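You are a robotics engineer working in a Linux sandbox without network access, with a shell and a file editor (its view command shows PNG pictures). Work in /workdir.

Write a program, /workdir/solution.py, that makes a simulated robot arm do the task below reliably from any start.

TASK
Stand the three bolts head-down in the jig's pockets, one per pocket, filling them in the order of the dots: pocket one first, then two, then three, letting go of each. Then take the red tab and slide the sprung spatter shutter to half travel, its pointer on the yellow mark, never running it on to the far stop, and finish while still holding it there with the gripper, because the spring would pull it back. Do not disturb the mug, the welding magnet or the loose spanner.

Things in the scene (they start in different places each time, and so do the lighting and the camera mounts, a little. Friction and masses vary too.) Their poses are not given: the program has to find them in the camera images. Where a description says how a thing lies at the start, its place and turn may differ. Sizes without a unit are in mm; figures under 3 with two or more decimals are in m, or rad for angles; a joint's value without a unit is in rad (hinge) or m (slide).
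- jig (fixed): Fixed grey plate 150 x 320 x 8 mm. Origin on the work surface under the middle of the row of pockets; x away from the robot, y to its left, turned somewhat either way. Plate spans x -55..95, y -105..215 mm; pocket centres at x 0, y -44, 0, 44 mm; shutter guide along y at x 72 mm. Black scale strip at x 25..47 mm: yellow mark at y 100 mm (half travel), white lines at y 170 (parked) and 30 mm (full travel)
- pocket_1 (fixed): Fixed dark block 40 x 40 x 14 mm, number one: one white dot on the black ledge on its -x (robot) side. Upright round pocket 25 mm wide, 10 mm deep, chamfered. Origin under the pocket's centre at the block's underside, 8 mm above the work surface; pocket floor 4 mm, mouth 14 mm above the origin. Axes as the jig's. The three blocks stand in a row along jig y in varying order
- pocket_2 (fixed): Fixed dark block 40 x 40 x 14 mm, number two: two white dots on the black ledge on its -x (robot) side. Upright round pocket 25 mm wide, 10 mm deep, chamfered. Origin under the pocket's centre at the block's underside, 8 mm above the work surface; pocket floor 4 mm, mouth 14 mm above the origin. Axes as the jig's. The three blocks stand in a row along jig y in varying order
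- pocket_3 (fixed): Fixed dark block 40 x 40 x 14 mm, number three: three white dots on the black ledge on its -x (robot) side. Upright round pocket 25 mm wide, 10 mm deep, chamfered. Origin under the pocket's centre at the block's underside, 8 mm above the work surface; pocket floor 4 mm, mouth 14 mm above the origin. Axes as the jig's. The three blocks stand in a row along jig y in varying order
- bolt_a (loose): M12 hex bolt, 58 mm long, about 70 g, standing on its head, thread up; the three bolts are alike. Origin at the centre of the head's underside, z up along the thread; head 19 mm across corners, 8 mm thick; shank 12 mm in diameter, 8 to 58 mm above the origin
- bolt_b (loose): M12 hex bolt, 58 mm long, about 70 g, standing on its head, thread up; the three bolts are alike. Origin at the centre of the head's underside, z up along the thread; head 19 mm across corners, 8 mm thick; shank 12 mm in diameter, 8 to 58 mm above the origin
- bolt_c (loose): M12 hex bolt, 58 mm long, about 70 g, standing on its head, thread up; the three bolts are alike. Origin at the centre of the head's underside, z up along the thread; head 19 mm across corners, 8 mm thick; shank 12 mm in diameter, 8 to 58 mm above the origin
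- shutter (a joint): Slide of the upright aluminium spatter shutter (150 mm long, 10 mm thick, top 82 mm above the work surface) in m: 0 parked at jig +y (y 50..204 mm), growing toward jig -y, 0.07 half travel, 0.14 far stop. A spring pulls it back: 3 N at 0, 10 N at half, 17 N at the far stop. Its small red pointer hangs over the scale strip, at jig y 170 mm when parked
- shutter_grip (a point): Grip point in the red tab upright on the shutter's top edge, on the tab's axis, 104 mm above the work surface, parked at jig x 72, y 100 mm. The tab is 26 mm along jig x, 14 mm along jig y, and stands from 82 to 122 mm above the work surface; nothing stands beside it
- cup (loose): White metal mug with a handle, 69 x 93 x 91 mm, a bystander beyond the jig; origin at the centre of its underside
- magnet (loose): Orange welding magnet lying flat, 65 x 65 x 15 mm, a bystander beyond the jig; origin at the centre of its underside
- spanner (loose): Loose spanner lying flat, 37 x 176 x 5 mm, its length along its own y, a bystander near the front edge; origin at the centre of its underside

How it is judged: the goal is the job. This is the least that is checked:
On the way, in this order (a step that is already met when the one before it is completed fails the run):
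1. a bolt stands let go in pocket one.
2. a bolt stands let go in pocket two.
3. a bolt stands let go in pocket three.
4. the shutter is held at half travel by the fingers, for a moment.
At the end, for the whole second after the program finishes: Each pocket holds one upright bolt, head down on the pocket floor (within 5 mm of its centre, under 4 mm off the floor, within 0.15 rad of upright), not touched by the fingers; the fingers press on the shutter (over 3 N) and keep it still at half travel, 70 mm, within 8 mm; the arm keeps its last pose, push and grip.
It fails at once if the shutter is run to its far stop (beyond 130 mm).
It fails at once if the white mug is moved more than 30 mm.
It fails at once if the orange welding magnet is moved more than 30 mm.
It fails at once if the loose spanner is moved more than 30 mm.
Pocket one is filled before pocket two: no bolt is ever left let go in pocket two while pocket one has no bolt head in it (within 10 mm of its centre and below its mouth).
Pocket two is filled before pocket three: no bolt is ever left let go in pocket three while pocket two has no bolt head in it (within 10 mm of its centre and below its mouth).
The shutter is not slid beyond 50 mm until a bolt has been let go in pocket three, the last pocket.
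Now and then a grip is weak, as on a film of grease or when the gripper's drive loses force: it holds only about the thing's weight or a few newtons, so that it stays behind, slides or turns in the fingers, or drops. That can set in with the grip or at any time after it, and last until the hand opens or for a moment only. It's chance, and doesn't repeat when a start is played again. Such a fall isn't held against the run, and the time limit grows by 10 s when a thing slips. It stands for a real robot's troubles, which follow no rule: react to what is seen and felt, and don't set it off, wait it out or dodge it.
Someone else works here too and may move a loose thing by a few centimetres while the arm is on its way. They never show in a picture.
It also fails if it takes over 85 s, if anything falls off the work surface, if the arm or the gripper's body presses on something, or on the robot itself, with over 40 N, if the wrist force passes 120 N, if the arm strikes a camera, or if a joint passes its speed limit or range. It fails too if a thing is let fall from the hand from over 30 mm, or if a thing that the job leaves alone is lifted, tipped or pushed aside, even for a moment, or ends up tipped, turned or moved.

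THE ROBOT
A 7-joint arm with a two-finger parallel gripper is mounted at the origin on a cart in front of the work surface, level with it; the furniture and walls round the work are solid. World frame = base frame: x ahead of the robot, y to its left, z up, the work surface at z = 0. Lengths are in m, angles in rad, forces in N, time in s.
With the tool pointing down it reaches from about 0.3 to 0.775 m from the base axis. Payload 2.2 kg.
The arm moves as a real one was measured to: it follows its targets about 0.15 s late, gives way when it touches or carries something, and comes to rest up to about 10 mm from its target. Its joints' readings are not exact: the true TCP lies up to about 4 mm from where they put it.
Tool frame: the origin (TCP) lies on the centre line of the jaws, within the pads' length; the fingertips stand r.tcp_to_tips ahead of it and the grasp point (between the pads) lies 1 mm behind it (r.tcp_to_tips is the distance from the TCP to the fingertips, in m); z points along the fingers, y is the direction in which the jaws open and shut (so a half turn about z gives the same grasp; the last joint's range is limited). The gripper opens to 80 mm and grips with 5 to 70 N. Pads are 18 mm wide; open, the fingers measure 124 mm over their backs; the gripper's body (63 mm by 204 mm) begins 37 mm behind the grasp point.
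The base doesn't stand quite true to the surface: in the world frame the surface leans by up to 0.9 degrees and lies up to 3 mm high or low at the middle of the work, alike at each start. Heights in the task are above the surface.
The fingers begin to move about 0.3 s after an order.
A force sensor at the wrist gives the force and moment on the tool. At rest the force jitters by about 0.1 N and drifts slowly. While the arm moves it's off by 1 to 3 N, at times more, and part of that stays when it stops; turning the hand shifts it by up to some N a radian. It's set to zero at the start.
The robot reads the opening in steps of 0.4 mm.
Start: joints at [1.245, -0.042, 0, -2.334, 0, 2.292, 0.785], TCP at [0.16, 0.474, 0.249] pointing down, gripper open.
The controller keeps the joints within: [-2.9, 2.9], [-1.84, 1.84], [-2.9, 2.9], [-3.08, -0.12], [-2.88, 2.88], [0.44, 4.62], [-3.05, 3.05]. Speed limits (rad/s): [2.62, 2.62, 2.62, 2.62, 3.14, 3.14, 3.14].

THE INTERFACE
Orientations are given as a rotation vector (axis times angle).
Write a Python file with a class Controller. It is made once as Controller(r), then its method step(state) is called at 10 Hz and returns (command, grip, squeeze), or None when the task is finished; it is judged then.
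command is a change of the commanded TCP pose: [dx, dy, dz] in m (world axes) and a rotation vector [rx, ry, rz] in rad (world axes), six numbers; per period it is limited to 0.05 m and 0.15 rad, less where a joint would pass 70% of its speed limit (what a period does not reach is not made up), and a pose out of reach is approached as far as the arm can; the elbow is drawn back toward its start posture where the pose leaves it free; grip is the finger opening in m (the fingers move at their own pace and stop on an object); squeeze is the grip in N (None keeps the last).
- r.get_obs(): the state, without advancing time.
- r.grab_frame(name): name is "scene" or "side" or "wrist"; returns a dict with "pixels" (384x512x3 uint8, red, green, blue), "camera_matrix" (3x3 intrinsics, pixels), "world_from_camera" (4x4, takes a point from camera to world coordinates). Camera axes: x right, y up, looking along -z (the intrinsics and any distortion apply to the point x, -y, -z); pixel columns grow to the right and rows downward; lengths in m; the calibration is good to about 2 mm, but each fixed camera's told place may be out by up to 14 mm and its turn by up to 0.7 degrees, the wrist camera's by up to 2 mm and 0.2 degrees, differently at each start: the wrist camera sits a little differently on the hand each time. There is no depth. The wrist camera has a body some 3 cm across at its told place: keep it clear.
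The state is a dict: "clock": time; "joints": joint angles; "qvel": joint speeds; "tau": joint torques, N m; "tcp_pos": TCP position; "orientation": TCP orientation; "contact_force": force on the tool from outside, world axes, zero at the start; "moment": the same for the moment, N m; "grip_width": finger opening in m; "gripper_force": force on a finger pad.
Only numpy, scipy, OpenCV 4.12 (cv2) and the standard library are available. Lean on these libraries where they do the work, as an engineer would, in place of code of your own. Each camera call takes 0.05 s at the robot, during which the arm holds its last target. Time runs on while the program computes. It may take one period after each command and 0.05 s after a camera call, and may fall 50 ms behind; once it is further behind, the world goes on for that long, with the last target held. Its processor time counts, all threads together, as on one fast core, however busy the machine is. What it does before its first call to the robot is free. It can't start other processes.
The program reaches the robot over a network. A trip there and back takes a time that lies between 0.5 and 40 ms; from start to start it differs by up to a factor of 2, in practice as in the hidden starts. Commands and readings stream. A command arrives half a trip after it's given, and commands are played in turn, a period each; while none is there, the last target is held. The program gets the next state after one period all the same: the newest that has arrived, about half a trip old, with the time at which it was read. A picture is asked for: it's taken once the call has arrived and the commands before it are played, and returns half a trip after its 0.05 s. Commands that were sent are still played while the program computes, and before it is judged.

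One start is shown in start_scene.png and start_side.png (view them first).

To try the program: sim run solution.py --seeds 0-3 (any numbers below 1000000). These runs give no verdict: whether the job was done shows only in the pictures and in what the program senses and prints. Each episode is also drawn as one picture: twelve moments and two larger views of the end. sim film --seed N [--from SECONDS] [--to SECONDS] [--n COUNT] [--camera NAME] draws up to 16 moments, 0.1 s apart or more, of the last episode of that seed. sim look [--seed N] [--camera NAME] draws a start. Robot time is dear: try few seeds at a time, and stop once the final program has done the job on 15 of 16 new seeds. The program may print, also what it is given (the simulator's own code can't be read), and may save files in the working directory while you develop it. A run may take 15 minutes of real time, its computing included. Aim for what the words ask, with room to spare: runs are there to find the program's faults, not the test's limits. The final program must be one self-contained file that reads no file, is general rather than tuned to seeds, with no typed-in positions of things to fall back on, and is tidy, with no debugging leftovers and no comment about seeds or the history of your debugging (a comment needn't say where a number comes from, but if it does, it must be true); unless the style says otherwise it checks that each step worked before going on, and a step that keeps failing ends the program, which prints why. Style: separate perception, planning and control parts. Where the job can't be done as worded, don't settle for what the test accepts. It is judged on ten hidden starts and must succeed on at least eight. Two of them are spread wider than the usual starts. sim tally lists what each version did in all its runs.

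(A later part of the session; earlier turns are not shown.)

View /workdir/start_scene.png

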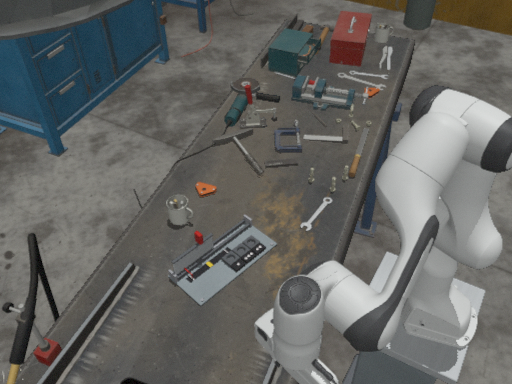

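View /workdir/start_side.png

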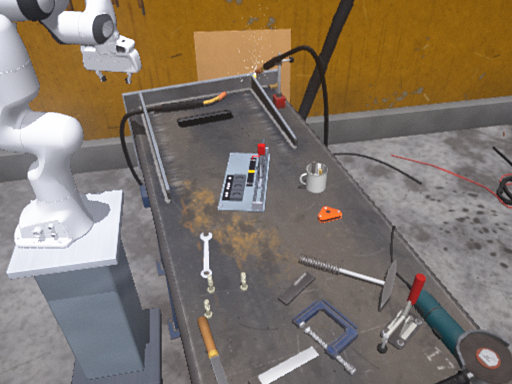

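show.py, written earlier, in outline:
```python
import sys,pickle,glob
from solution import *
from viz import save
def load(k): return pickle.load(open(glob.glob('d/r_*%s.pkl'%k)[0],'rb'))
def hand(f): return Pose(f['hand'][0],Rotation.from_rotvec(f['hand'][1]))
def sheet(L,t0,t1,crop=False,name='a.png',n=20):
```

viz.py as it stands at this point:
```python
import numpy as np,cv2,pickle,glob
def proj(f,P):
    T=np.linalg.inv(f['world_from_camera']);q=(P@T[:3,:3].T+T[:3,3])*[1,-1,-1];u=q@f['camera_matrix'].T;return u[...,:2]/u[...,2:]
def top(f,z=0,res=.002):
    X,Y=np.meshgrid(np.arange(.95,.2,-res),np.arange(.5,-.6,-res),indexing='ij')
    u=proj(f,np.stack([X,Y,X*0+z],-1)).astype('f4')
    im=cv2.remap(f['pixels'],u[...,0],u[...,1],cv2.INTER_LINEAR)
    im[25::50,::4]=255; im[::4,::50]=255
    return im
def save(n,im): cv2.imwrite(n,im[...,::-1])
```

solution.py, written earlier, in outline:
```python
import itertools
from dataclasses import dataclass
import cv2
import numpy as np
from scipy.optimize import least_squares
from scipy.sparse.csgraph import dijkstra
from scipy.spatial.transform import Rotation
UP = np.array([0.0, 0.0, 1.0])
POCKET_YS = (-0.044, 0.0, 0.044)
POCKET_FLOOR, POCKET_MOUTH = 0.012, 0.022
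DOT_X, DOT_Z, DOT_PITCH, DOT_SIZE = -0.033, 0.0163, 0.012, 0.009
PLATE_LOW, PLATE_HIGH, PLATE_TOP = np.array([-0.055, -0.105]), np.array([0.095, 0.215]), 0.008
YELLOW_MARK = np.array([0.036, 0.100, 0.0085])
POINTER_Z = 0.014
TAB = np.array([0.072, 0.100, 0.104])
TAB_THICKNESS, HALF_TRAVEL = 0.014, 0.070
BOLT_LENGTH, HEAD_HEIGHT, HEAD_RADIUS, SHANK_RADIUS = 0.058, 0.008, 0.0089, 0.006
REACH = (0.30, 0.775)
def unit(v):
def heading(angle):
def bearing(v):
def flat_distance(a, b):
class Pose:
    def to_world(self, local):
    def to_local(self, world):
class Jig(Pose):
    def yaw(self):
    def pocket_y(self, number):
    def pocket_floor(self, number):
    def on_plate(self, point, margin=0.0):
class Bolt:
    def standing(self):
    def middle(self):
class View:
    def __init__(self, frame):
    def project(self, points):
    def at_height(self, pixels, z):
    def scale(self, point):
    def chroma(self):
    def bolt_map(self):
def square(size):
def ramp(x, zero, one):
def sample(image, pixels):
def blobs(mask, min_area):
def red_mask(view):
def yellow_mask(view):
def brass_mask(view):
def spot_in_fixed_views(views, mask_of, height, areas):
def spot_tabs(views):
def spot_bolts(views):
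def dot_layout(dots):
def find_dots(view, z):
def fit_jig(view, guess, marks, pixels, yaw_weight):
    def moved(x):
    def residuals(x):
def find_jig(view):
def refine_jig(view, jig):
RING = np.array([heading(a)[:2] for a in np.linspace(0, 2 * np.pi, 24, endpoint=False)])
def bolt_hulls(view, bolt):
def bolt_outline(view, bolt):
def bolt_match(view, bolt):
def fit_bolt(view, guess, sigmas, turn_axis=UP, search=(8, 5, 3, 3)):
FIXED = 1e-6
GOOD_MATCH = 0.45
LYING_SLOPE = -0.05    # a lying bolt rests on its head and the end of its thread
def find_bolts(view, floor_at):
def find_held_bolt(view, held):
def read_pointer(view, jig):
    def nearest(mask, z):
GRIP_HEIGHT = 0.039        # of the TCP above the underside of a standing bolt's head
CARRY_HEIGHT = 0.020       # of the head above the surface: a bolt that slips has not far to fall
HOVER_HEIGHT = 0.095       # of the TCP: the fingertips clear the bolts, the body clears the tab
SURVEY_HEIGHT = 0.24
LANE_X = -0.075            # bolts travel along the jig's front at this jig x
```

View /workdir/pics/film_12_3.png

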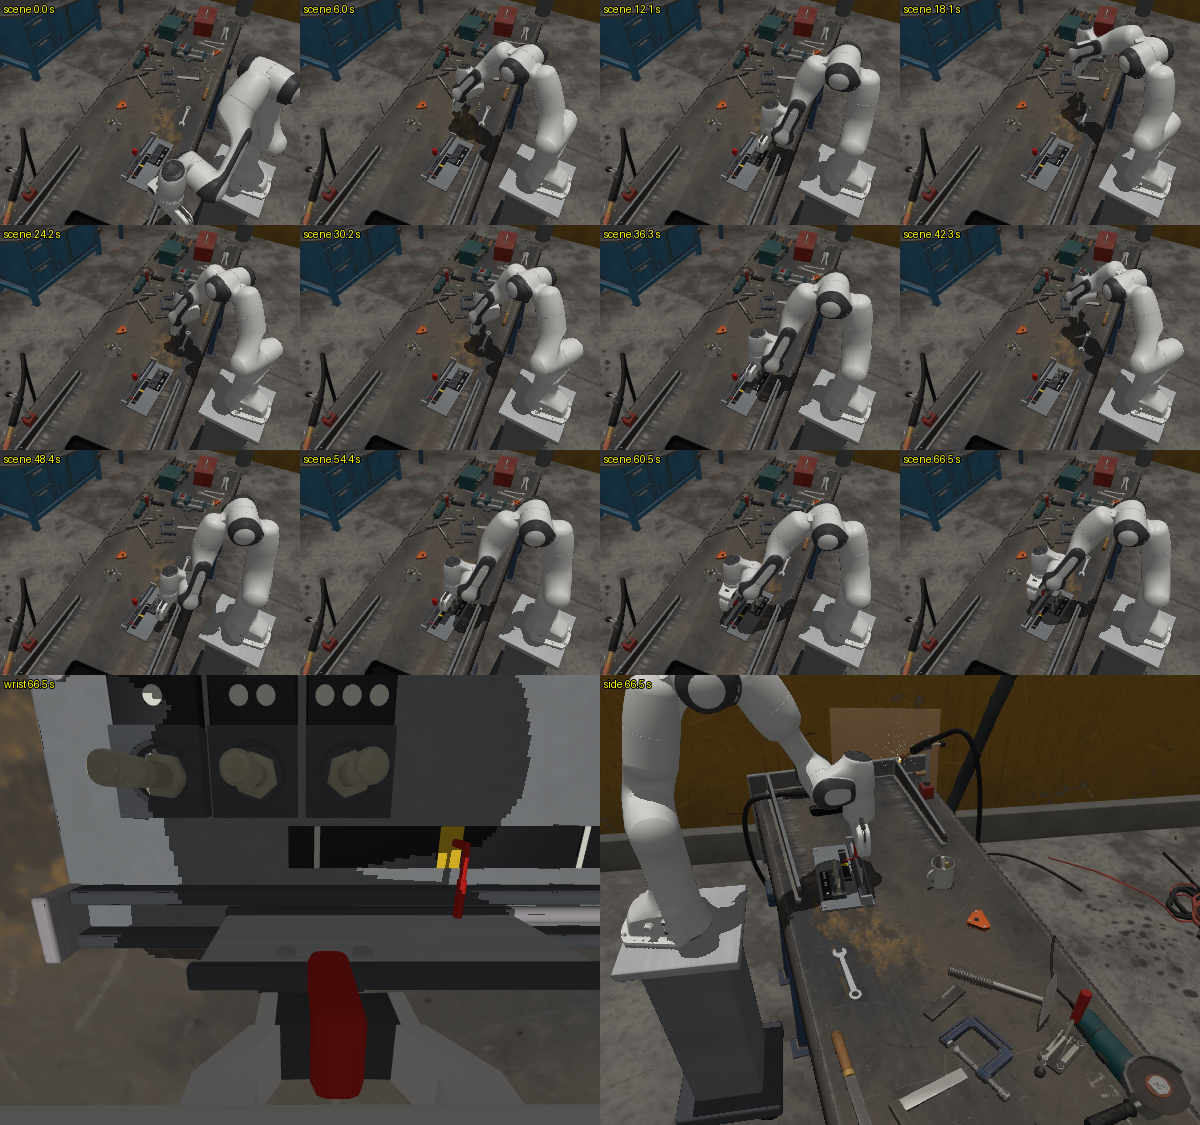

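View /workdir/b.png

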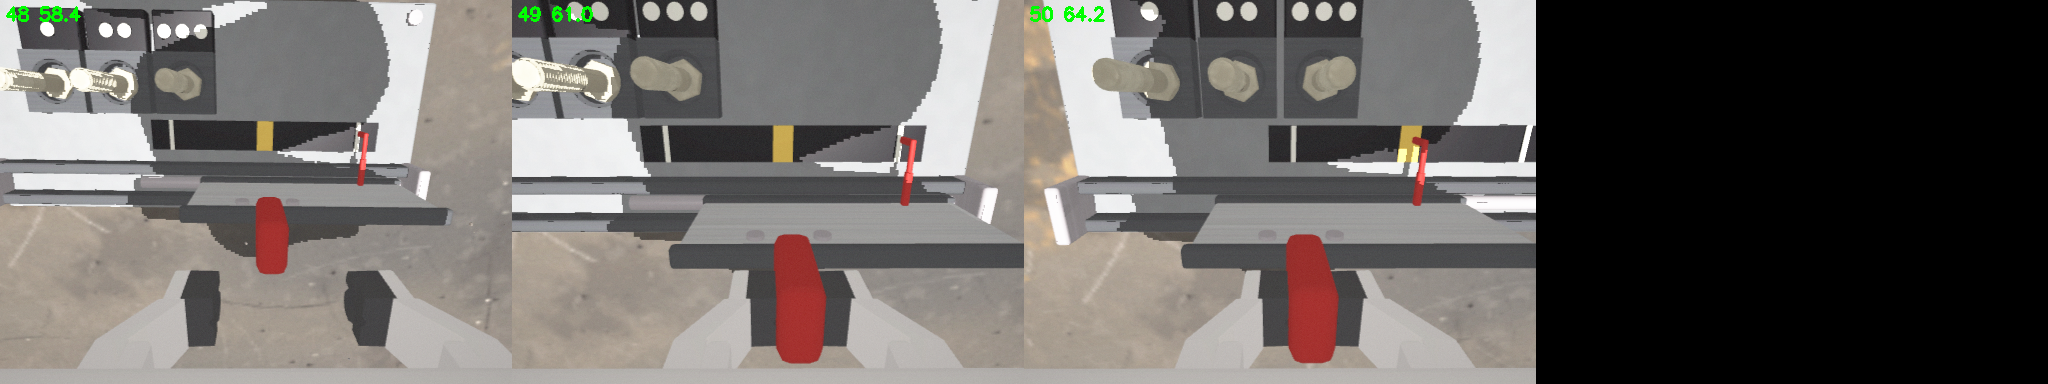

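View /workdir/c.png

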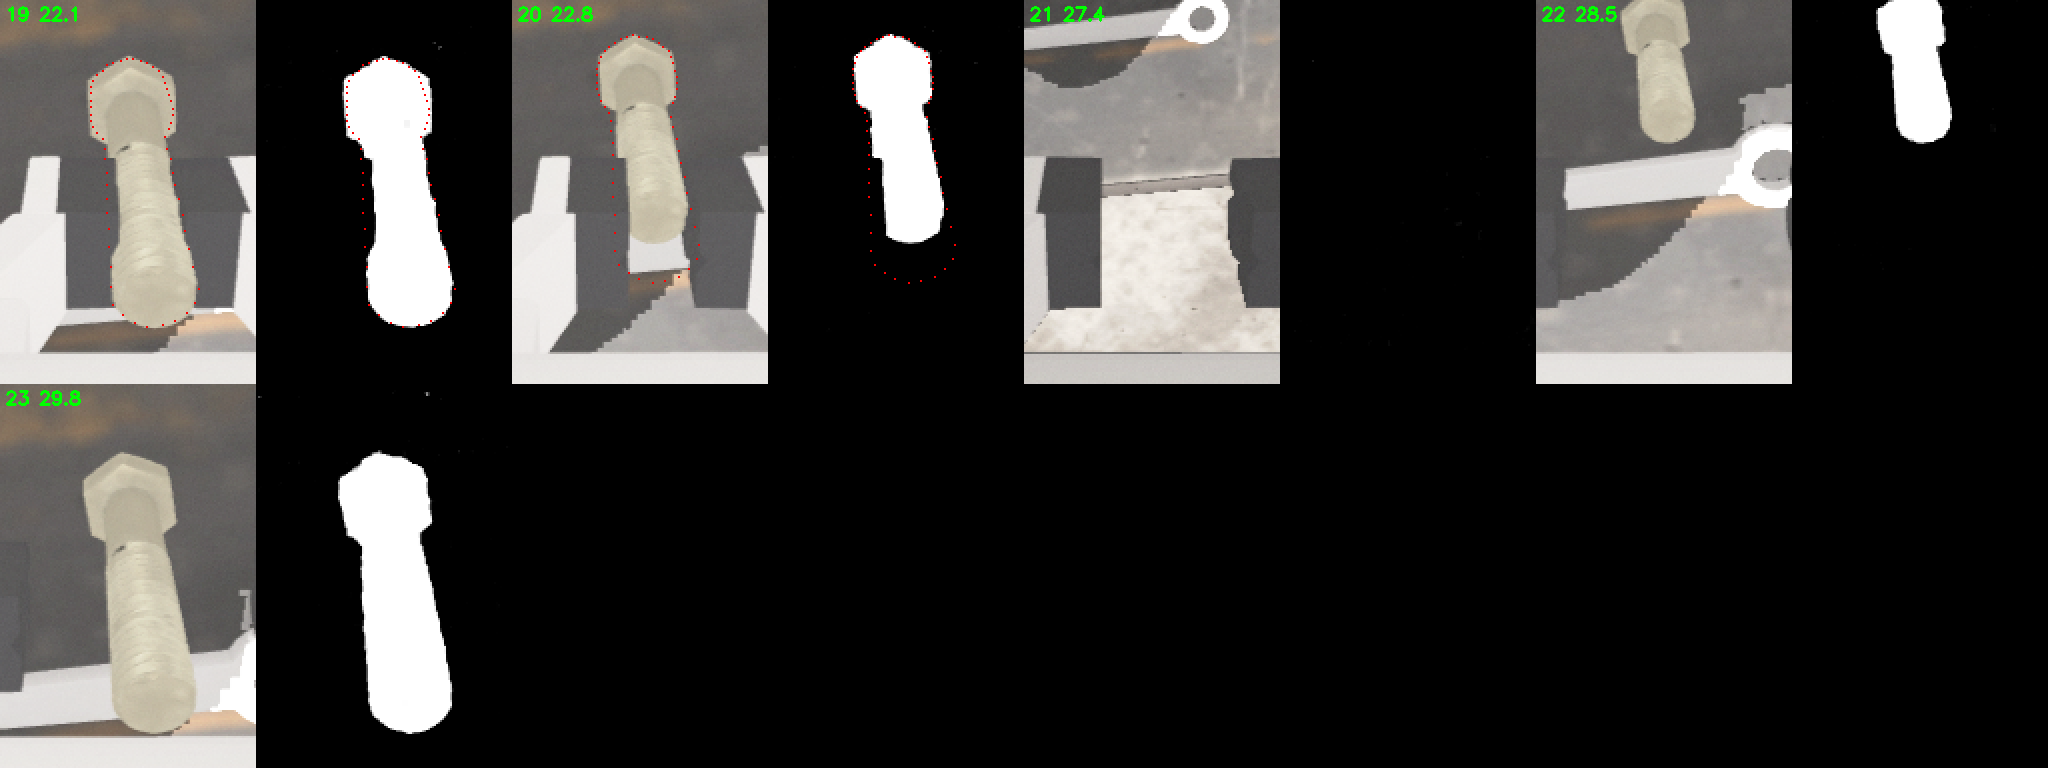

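```bash
cd /workdir; python3 show.py 2187 21.5 25.6 t | cut -c1-170; cat > t2.py <<'E'
from show import *
import solution as S
for k in ('2187','8144'):
    L=load(k);j=find_jig(View(L['fr'][3]));
    for f in L['fr'][-3:]:
        v=View(f);j=refine_jig(v,j) or j;r=[]
        for z in (.014,.02,.026,.032): S.POINTER_Z=z;r.append(read_pointer(v,j)*1000)
        print(np.array(r),j.pos*1000,j.yaw,j.to_local(hand(f).pos)*1000)
    j=find_jig(View(L['fr'][3]))
    for f in L['fr'][4:]:
        n=refine_jig(View(f),j)
        if n: print('  ',round(f['st']['clock'],1),n.pos*1000,round(n.yaw,4),j.to_local(hand(f).pos)*1000)
# where is the angle iron
f=load('2187')['fr'][3];v=View(f)
from viz import top
save('a.png',np.hstack([cv2.resize(top(g,0,.001)[350:,100:700],None,fx=1.5,fy=1.5) for g in (f,load('2187')['fr'][2])]))
E
python3 t2.py
```

View /workdir/a.png

```text
21.50 [ 475.1 -270.1   40.5] [ 0.6 -0.2  1.8] [-1.6  1.3  0.4] [-0.2 -1.3  1.3  1.7  0.4  0.6] [ 0.1 -0.4  0.1] 40.1 0.0
21.60 [ 475.1 -270.1   40.5] [0.  0.2 1.6] [-0.9  2.1  0.5] [-0.2 -1.3  1.   1.9 -0.   0.5] [-0.3 -0.3  0.1] 40.1 0.0
21.70 [ 475.1 -270.1   40.5] [-0.5  0.8  1. ] [1.  2.8 0.3] [-0.1 -1.5  0.8  1.7 -0.7  0.5] [ 0.3 -0.3  0.2] 33.6 0.0
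21.80 [ 475.1 -270.1   40.5] [-1.   1.1  0.7] [ 3.4  2.7 -0.9] [ 0.2 -1.7  0.6  0.9 -1.3  0.7] [ 0.1 -0.8 -0.3] 24.2 0.0
21.90 [ 475.1 -270.1   40.5] [-1.2  0.9  0.5] [ 5.3  1.8 -2.5] [ 0.4 -1.9  0.5 -0.2 -1.7  1.2] [ 0.4 -0.3 -0.4] 14.4 0.0
22.00 [ 475.1 -270.1   40.5] [-1.3  0.5  0.5] [ 5.6  0.9 -2.8] [ 0.7 -2.   0.4 -1.5 -1.9  1.8] [ 0.4 -0.4 -0.6] 10.2 39.9
22.10 [ 475.1 -270.1   42.1] [-1.2  0.3 -1.2] [4.  0.7 0.2] [ 1.  -2.1  0.3 -2.1 -2.   1.3] [-0.1 -0.3  0.7] 10.2 39.9
22.25 [ 475.1 -270.1   47.1] [-1.   0.1 -6.3] [0.7 0.9 6.5] [ 1.2 -2.1  0.2 -2.2 -2.2 -0.1] [-0.4  0.1 -0.3] 11.0 3.1
22.35 [ 475.1 -270.1   53.8] [ -1.    0.  -12.9] [-0.3  1.4  5.3] [ 1.4 -2.1  0.3 -2.2 -2.5 -1.3] [-0.4  0.2 -0.5] 11.0 3.0
22.45 [ 475.1 -270.1   58.8] [ -0.1  -0.4 -15.9] [-2.6 -0.9  1.9] [ 1.4 -2.   0.7 -1.7 -2.3 -1.6] [-0.6 -0.7 -0.2] 11.0 3.0
22.55 [ 475.1 -270.1   60.5] [  1.3  -0.9 -12.1] [-3.8 -3.3 -0.6] [ 1.2 -1.9  1.1 -1.  -1.7 -1.5] [ 0.6 -0.9 -0.3] 11.0 3.0
22.65 [ 475.1 -270.1   60.5] [ 2.5 -1.2 -4.9] [-3.6 -4.2 -2. ] [ 0.7 -1.6  1.3 -0.3 -0.9 -1.2] [ 0.8 -0.5  1.2] 11.0 3.0
22.75 [ 475.1 -270.1   60.5] [ 2.7 -1.   0.9] [-2.4 -3.5 -2.5] [ 0.3 -1.5  0.8  0.  -0.4 -0.7] [ 1.2 -0.2  0.2] 11.0 3.0
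22.91 [ 475.1 -270.1   60.5] [ 1.  -0.   2.8] [-0.8 -0.9 -1.6] [ 0.1 -1.5  0.2  0.2 -0.2 -0.4] [ 0.3 -0.3  0.4] 10.6 3.0
23.01 [ 475.1 -270.1   60.2] [0.1 0.5 2.3] [-0.1  1.2 -0.9] [ 0.1 -1.6  0.2  0.2 -0.5 -0.2] [ 0.7 -0.9  0.2] 10.6 3.0
23.11 [ 475.1 -270.1   59.3] [-0.7  0.8  2.7] [ 0.3  2.9 -0.2] [ 0.2 -1.8  0.2  0.2 -1.1 -0.2] [ 0.1 -0.5  0.2] 11.0 3.0
23.21 [ 475.1 -270.1   57.4] [-1.3  0.7  4.4] [ 0.4  3.8 -0.1] [ 0.5 -2.   0.2  0.1 -2.  -0.1] [ 0.4 -0.6  0.5] 11.0 3.0
23.31 [ 475.1 -270.1   54.7] [-1.6  0.4  6.4] [ 0.8  3.3 -1.1] [ 0.9 -2.   0.2 -0.1 -2.7  0.1] [ 0.8 -0.6  0.6] 11.0 3.0
23.41 [ 475.1 -270.1   51.8] [-1.6  0.3  7.1] [ 1.1  1.1 -2. ] [ 1.2 -2.1  0.2 -0.4 -2.9  0.5] [ 0.5 -1.   0.2] 11.0 3.0
23.51 [ 475.1 -270.1   49. ] [-1.5  0.4  7. ] [ 2.  -1.  -2.5] [ 1.5 -2.2  0.2 -0.8 -2.7  1. ] [-0.1 -0.9  0.1] 11.0 3.0
23.61 [ 475.1 -270.1   46.1] [-1.1  0.5  6.9] [ 2.9 -2.3 -2.8] [ 1.7 -2.3  0.2 -1.4 -2.2  1.6] [ 0.3 -0.8  0.3] 11.0 3.0
23.71 [ 475.1 -270.1   43.2] [-0.7  0.6  6.9] [ 3.4 -3.  -2.8] [ 1.9 -2.4  0.2 -2.1 -1.6  2.2] [-0.  -1.   0.1] 11.0 3.0
23.81 [ 475.1 -270.1   40.3] [-0.3  0.6  7. ] [ 3.2 -3.  -2.4] [ 1.9 -2.5  0.2 -2.7 -1.   2.7] [ 0.2 -0.2  0.3] 11.0 3.0
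23.91 [ 475.1 -270.1   37.7] [-0.1  0.5  6.7] [ 2.9 -2.6 -1.8] [ 2.  -2.6  0.2 -3.3 -0.5  3.1] [0.5 0.2 0.5] 11.0 3.0
24.01 [ 475.1 -270.1   35.8] [-0.1  0.4  5.8] [ 2.  -1.4  0.3] [ 2.  -2.7  0.2 -3.7 -0.2  3. ] [0.5 0.1 0.3] 11.0 3.0
24.11 [ 475.1 -270.1   34.8] [-0.2  0.3  3.9] [ 1.  -0.1  2.9] [ 2.  -2.8  0.2 -3.9 -0.2  2.4] [0.2 0.  0.3] 11.0 3.0
24.21 [ 475.1 -270.1   34.6] [-0.2  0.2  1.7] [0.1 0.7 5. ] [ 2.1 -2.8  0.2 -3.9 -0.3  1.3] [ 0.6 -0.2  0.1] 11.0 3.0
24.31 [ 475.1 -270.1   34.6] [0.  0.  0.1] [-0.5  0.8  5.7] [ 2.1 -2.8  0.2 -3.8 -0.5  0.1] [ 0.1 -0.4 -0.4] 11.0 3.0
24.41 [ 475.1 -270.1   34.6] [ 0.3 -0.2 -0.6] [-0.7  0.6  5.5] [ 2.  -2.8  0.2 -3.7 -0.7 -1.1] [0.1 0.  0.2] 11.0 3.0
24.51 [ 475.1 -270.1   34.6] [ 0.4 -0.2 -0.6] [-0.8  0.5  2.7] [ 1.9 -2.7  0.2 -3.5 -0.8 -1.7] [ 0.1 -0.5 -0. ] 11.0 3.0
24.61 [ 475.1 -270.1   34.6] [ 0.4 -0.2 -0.7] [-0.8  0.5 -1.1] [ 1.8 -2.7  0.4 -3.3 -0.9 -1.4] [ 0.1 -0.1 -0.2] 11.0 3.0
24.71 [ 475.1 -270.1   34.6] [ 0.4 -0.2 -0.7] [-0.8  0.5 -3.6] [ 1.7 -2.6  0.5 -3.2 -1.  -0.6] [ 0.3 -0.5 -0.2] 11.0 3.0
24.81 [ 475.1 -270.1   34.6] [ 0.4 -0.2 -0.7] [-0.8  0.5 -3.9] [ 1.7 -2.6  0.6 -3.  -1.1  0.2] [ 0.  -0.5 -0.4] 11.0 3.0
24.91 [ 475.1 -270.1   34.6] [ 0.4 -0.1 -0.7] [-0.7  0.4 -3.8] [ 1.6 -2.6  0.8 -2.8 -1.2  1. ] [ 0.2 -0.5 -0.3] 11.0 3.0
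25.01 [ 475.1 -270.1   34.6] [ 0.5  0.1 -0.7] [-0.6  0.3 -3.5] [ 1.4 -2.6  0.9 -2.7 -1.2  1.8] [ 0.1 -0.3  0.2] 17.4 0.0
25.11 [ 475.1 -270.1   34.6] [ 0.7  0.3 -0.7] [-0.1  0.1 -3.2] [ 1.3 -2.7  1.1 -2.7 -1.2  2.5] [ 0.4 -0.2 -0. ] 22.3 0.0
25.21 [ 475.1 -270.1   34.6] [ 0.7  0.4 -0.7] [ 0.9 -0.5 -3.8] [ 1.1 -2.7  1.2 -2.9 -1.1  3.3] [ 0.1 -0.6  0.1] 23.1 0.0
25.31 [ 475.1 -270.1   35.6] [ 0.5  0.  -1.7] [ 1.6 -0.9 -4.7] [ 1.  -2.8  1.4 -3.2 -1.   4.4] [-0.  -0.6 -0. ] 23.1 0.0
25.41 [ 475.1 -270.1   39.8] [ 0.5 -0.5 -5.4] [ 1.1 -1.6 -4.6] [ 0.9 -2.6  1.4 -3.5 -0.6  5.4] [ 0.1 -0.1 -0.3] 23.1 0.0
25.51 [ 475.1 -270.1   48.1] [  0.9  -1.  -12.6] [-0.7 -2.8 -2.7] [ 0.7 -2.4  1.3 -3.4 -0.   6. ] [-0.1 -0.8  0. ] 23.1 0.0
19 22.1 [ 1.4 -0.3 39.6] [   -6.1    -4.  -1000. ] 0.87 10.6 22.4
20 22.8 [ 5.4 -1.3 44.2] [ -17.9   -4.  -999.8] 0.68 10.6 3.0
[-3.5 -1.3  0.9  3.2] [419.  103.5   2.6] 0.051309208926616987 [ 70.1 102.5 151.9]
[-4.5 -1.7  1.1  3.9] [419.  103.5   2.1] 0.05011315238501884 [ 71.1 100.6 104.8]
[64.2 67.1 69.9 72.7] [419.  103.    1.8] 0.050039918085332306 [ 71.2  31.5 105.2]
   11.4 [417.2 104.4   1.8] 0.0516 [-74.2 -46.2  67.9]
   13.5 [417.5 103.9   2. ] 0.0522 [ -0.  -45.3  63. ]
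   16.4 [417.4 104.1   2.2] 0.052 [  0.6 -47.   98.9]
   33.5 [417.2 104.3   1.8] 0.0518 [-78.  -51.1  62.4]
   34.5 [417.3 104.5   1.5] 0.0525 [-74.   -2.9  70.7]
   36.4 [417.8 104.2   2.1] 0.0538 [ 0.7 -1.1 64.2]
   39.6 [417.2 104.4   1.5] 0.0523 [  2.3  -3.2 100.5]
   47.7 [417.  104.    1.9] 0.051 [-78.2 -75.   61.8]
   49.3 [417.5 104.7   1.6] 0.0511 [-75.4  40.5  68.7]
   54.7 [417.5 104.5   1.7] 0.0517 [  1.4  41.9 101.5]
   58.4 [419.  103.5   2.6] 0.0513 [ 71.9 100.8 152.7]
   61.0 [419.  103.5   2.1] 0.0501 [ 73.   98.8 105.2]
   64.2 [419.  103.    1.8] 0.0501 [ 73.   29.2 105.2]
[-4.4 -2.2  0.   2.2] [507.  -70.6   2. ] -0.24307803884328166 [ 66.8 101.6 153. ]
[-5.4 -2.4  0.4  3.3] [507.  -70.5   2.3] -0.24245268153076804 [ 71.3  99.8 103.6]
[63.9 66.7 69.6 72.6] [507.  -70.8   2.8] -0.24255560758271477 [ 71.1  30.8 102.9]
   4.1 [502.  -68.8   2.3] -0.243 [ 106.7 -149.7  237.3]
   10.0 [502.5 -68.5   2.7] -0.2427 [-77.3 -92.4  59.1]
   10.5 [502.7 -68.5   2.4] -0.2435 [-78.6 -13.9  60.3]
   11.2 [502.7 -68.9   2.3] -0.2432 [-74.4  -1.9  69.1]
   13.7 [502.6 -69.1   2.4] -0.242 [ 0.  -0.8 64.8]
   16.9 [502.5 -69.    2.5] -0.2408 [ 1.3 -0.1 99.4]
   18.3 [502.6 -69.9   3.4] -0.2414 [ 151.6 -155.7  235.5]
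   24.5 [502.5 -68.4   2.5] -0.2435 [-78.6 -74.8  61. ]
   25.4 [502.5 -69.1   2.4] -0.2437 [-75.9 -44.6  68.9]
   27.5 [502.8 -69.4   2.7] -0.2415 [  0.1 -44.3  64.6]
   30.7 [501.9 -68.8   1.8] -0.2444 [  0.6 -45.2  99.6]
   36.9 [501.7 -69.7   2.7] -0.2437 [  19.1 -125.3   54.1]
   37.8 [502.7 -68.3   2.5] -0.2435 [-79.2 -43.7  61.3]
   38.2 [502.9 -68.4   2.2] -0.2434 [-80.1  32.   60.9]
   39.0 [502.8 -68.8   2.2] -0.2429 [-75.6  42.7  68.7]
   44.3 [502.6 -69.    2.5] -0.2422 [ 0.5 43.7 97.9]
   47.5 [507.  -70.6   2. ] -0.2431 [ 71.5 101.1 152.6]
   50.2 [507.1 -70.5   2.3] -0.2423 [ 75.9  99.4 103.4]
   52.5 [507.  -70.8   2.8] -0.2425 [ 75.7  30.1 103.3]
```

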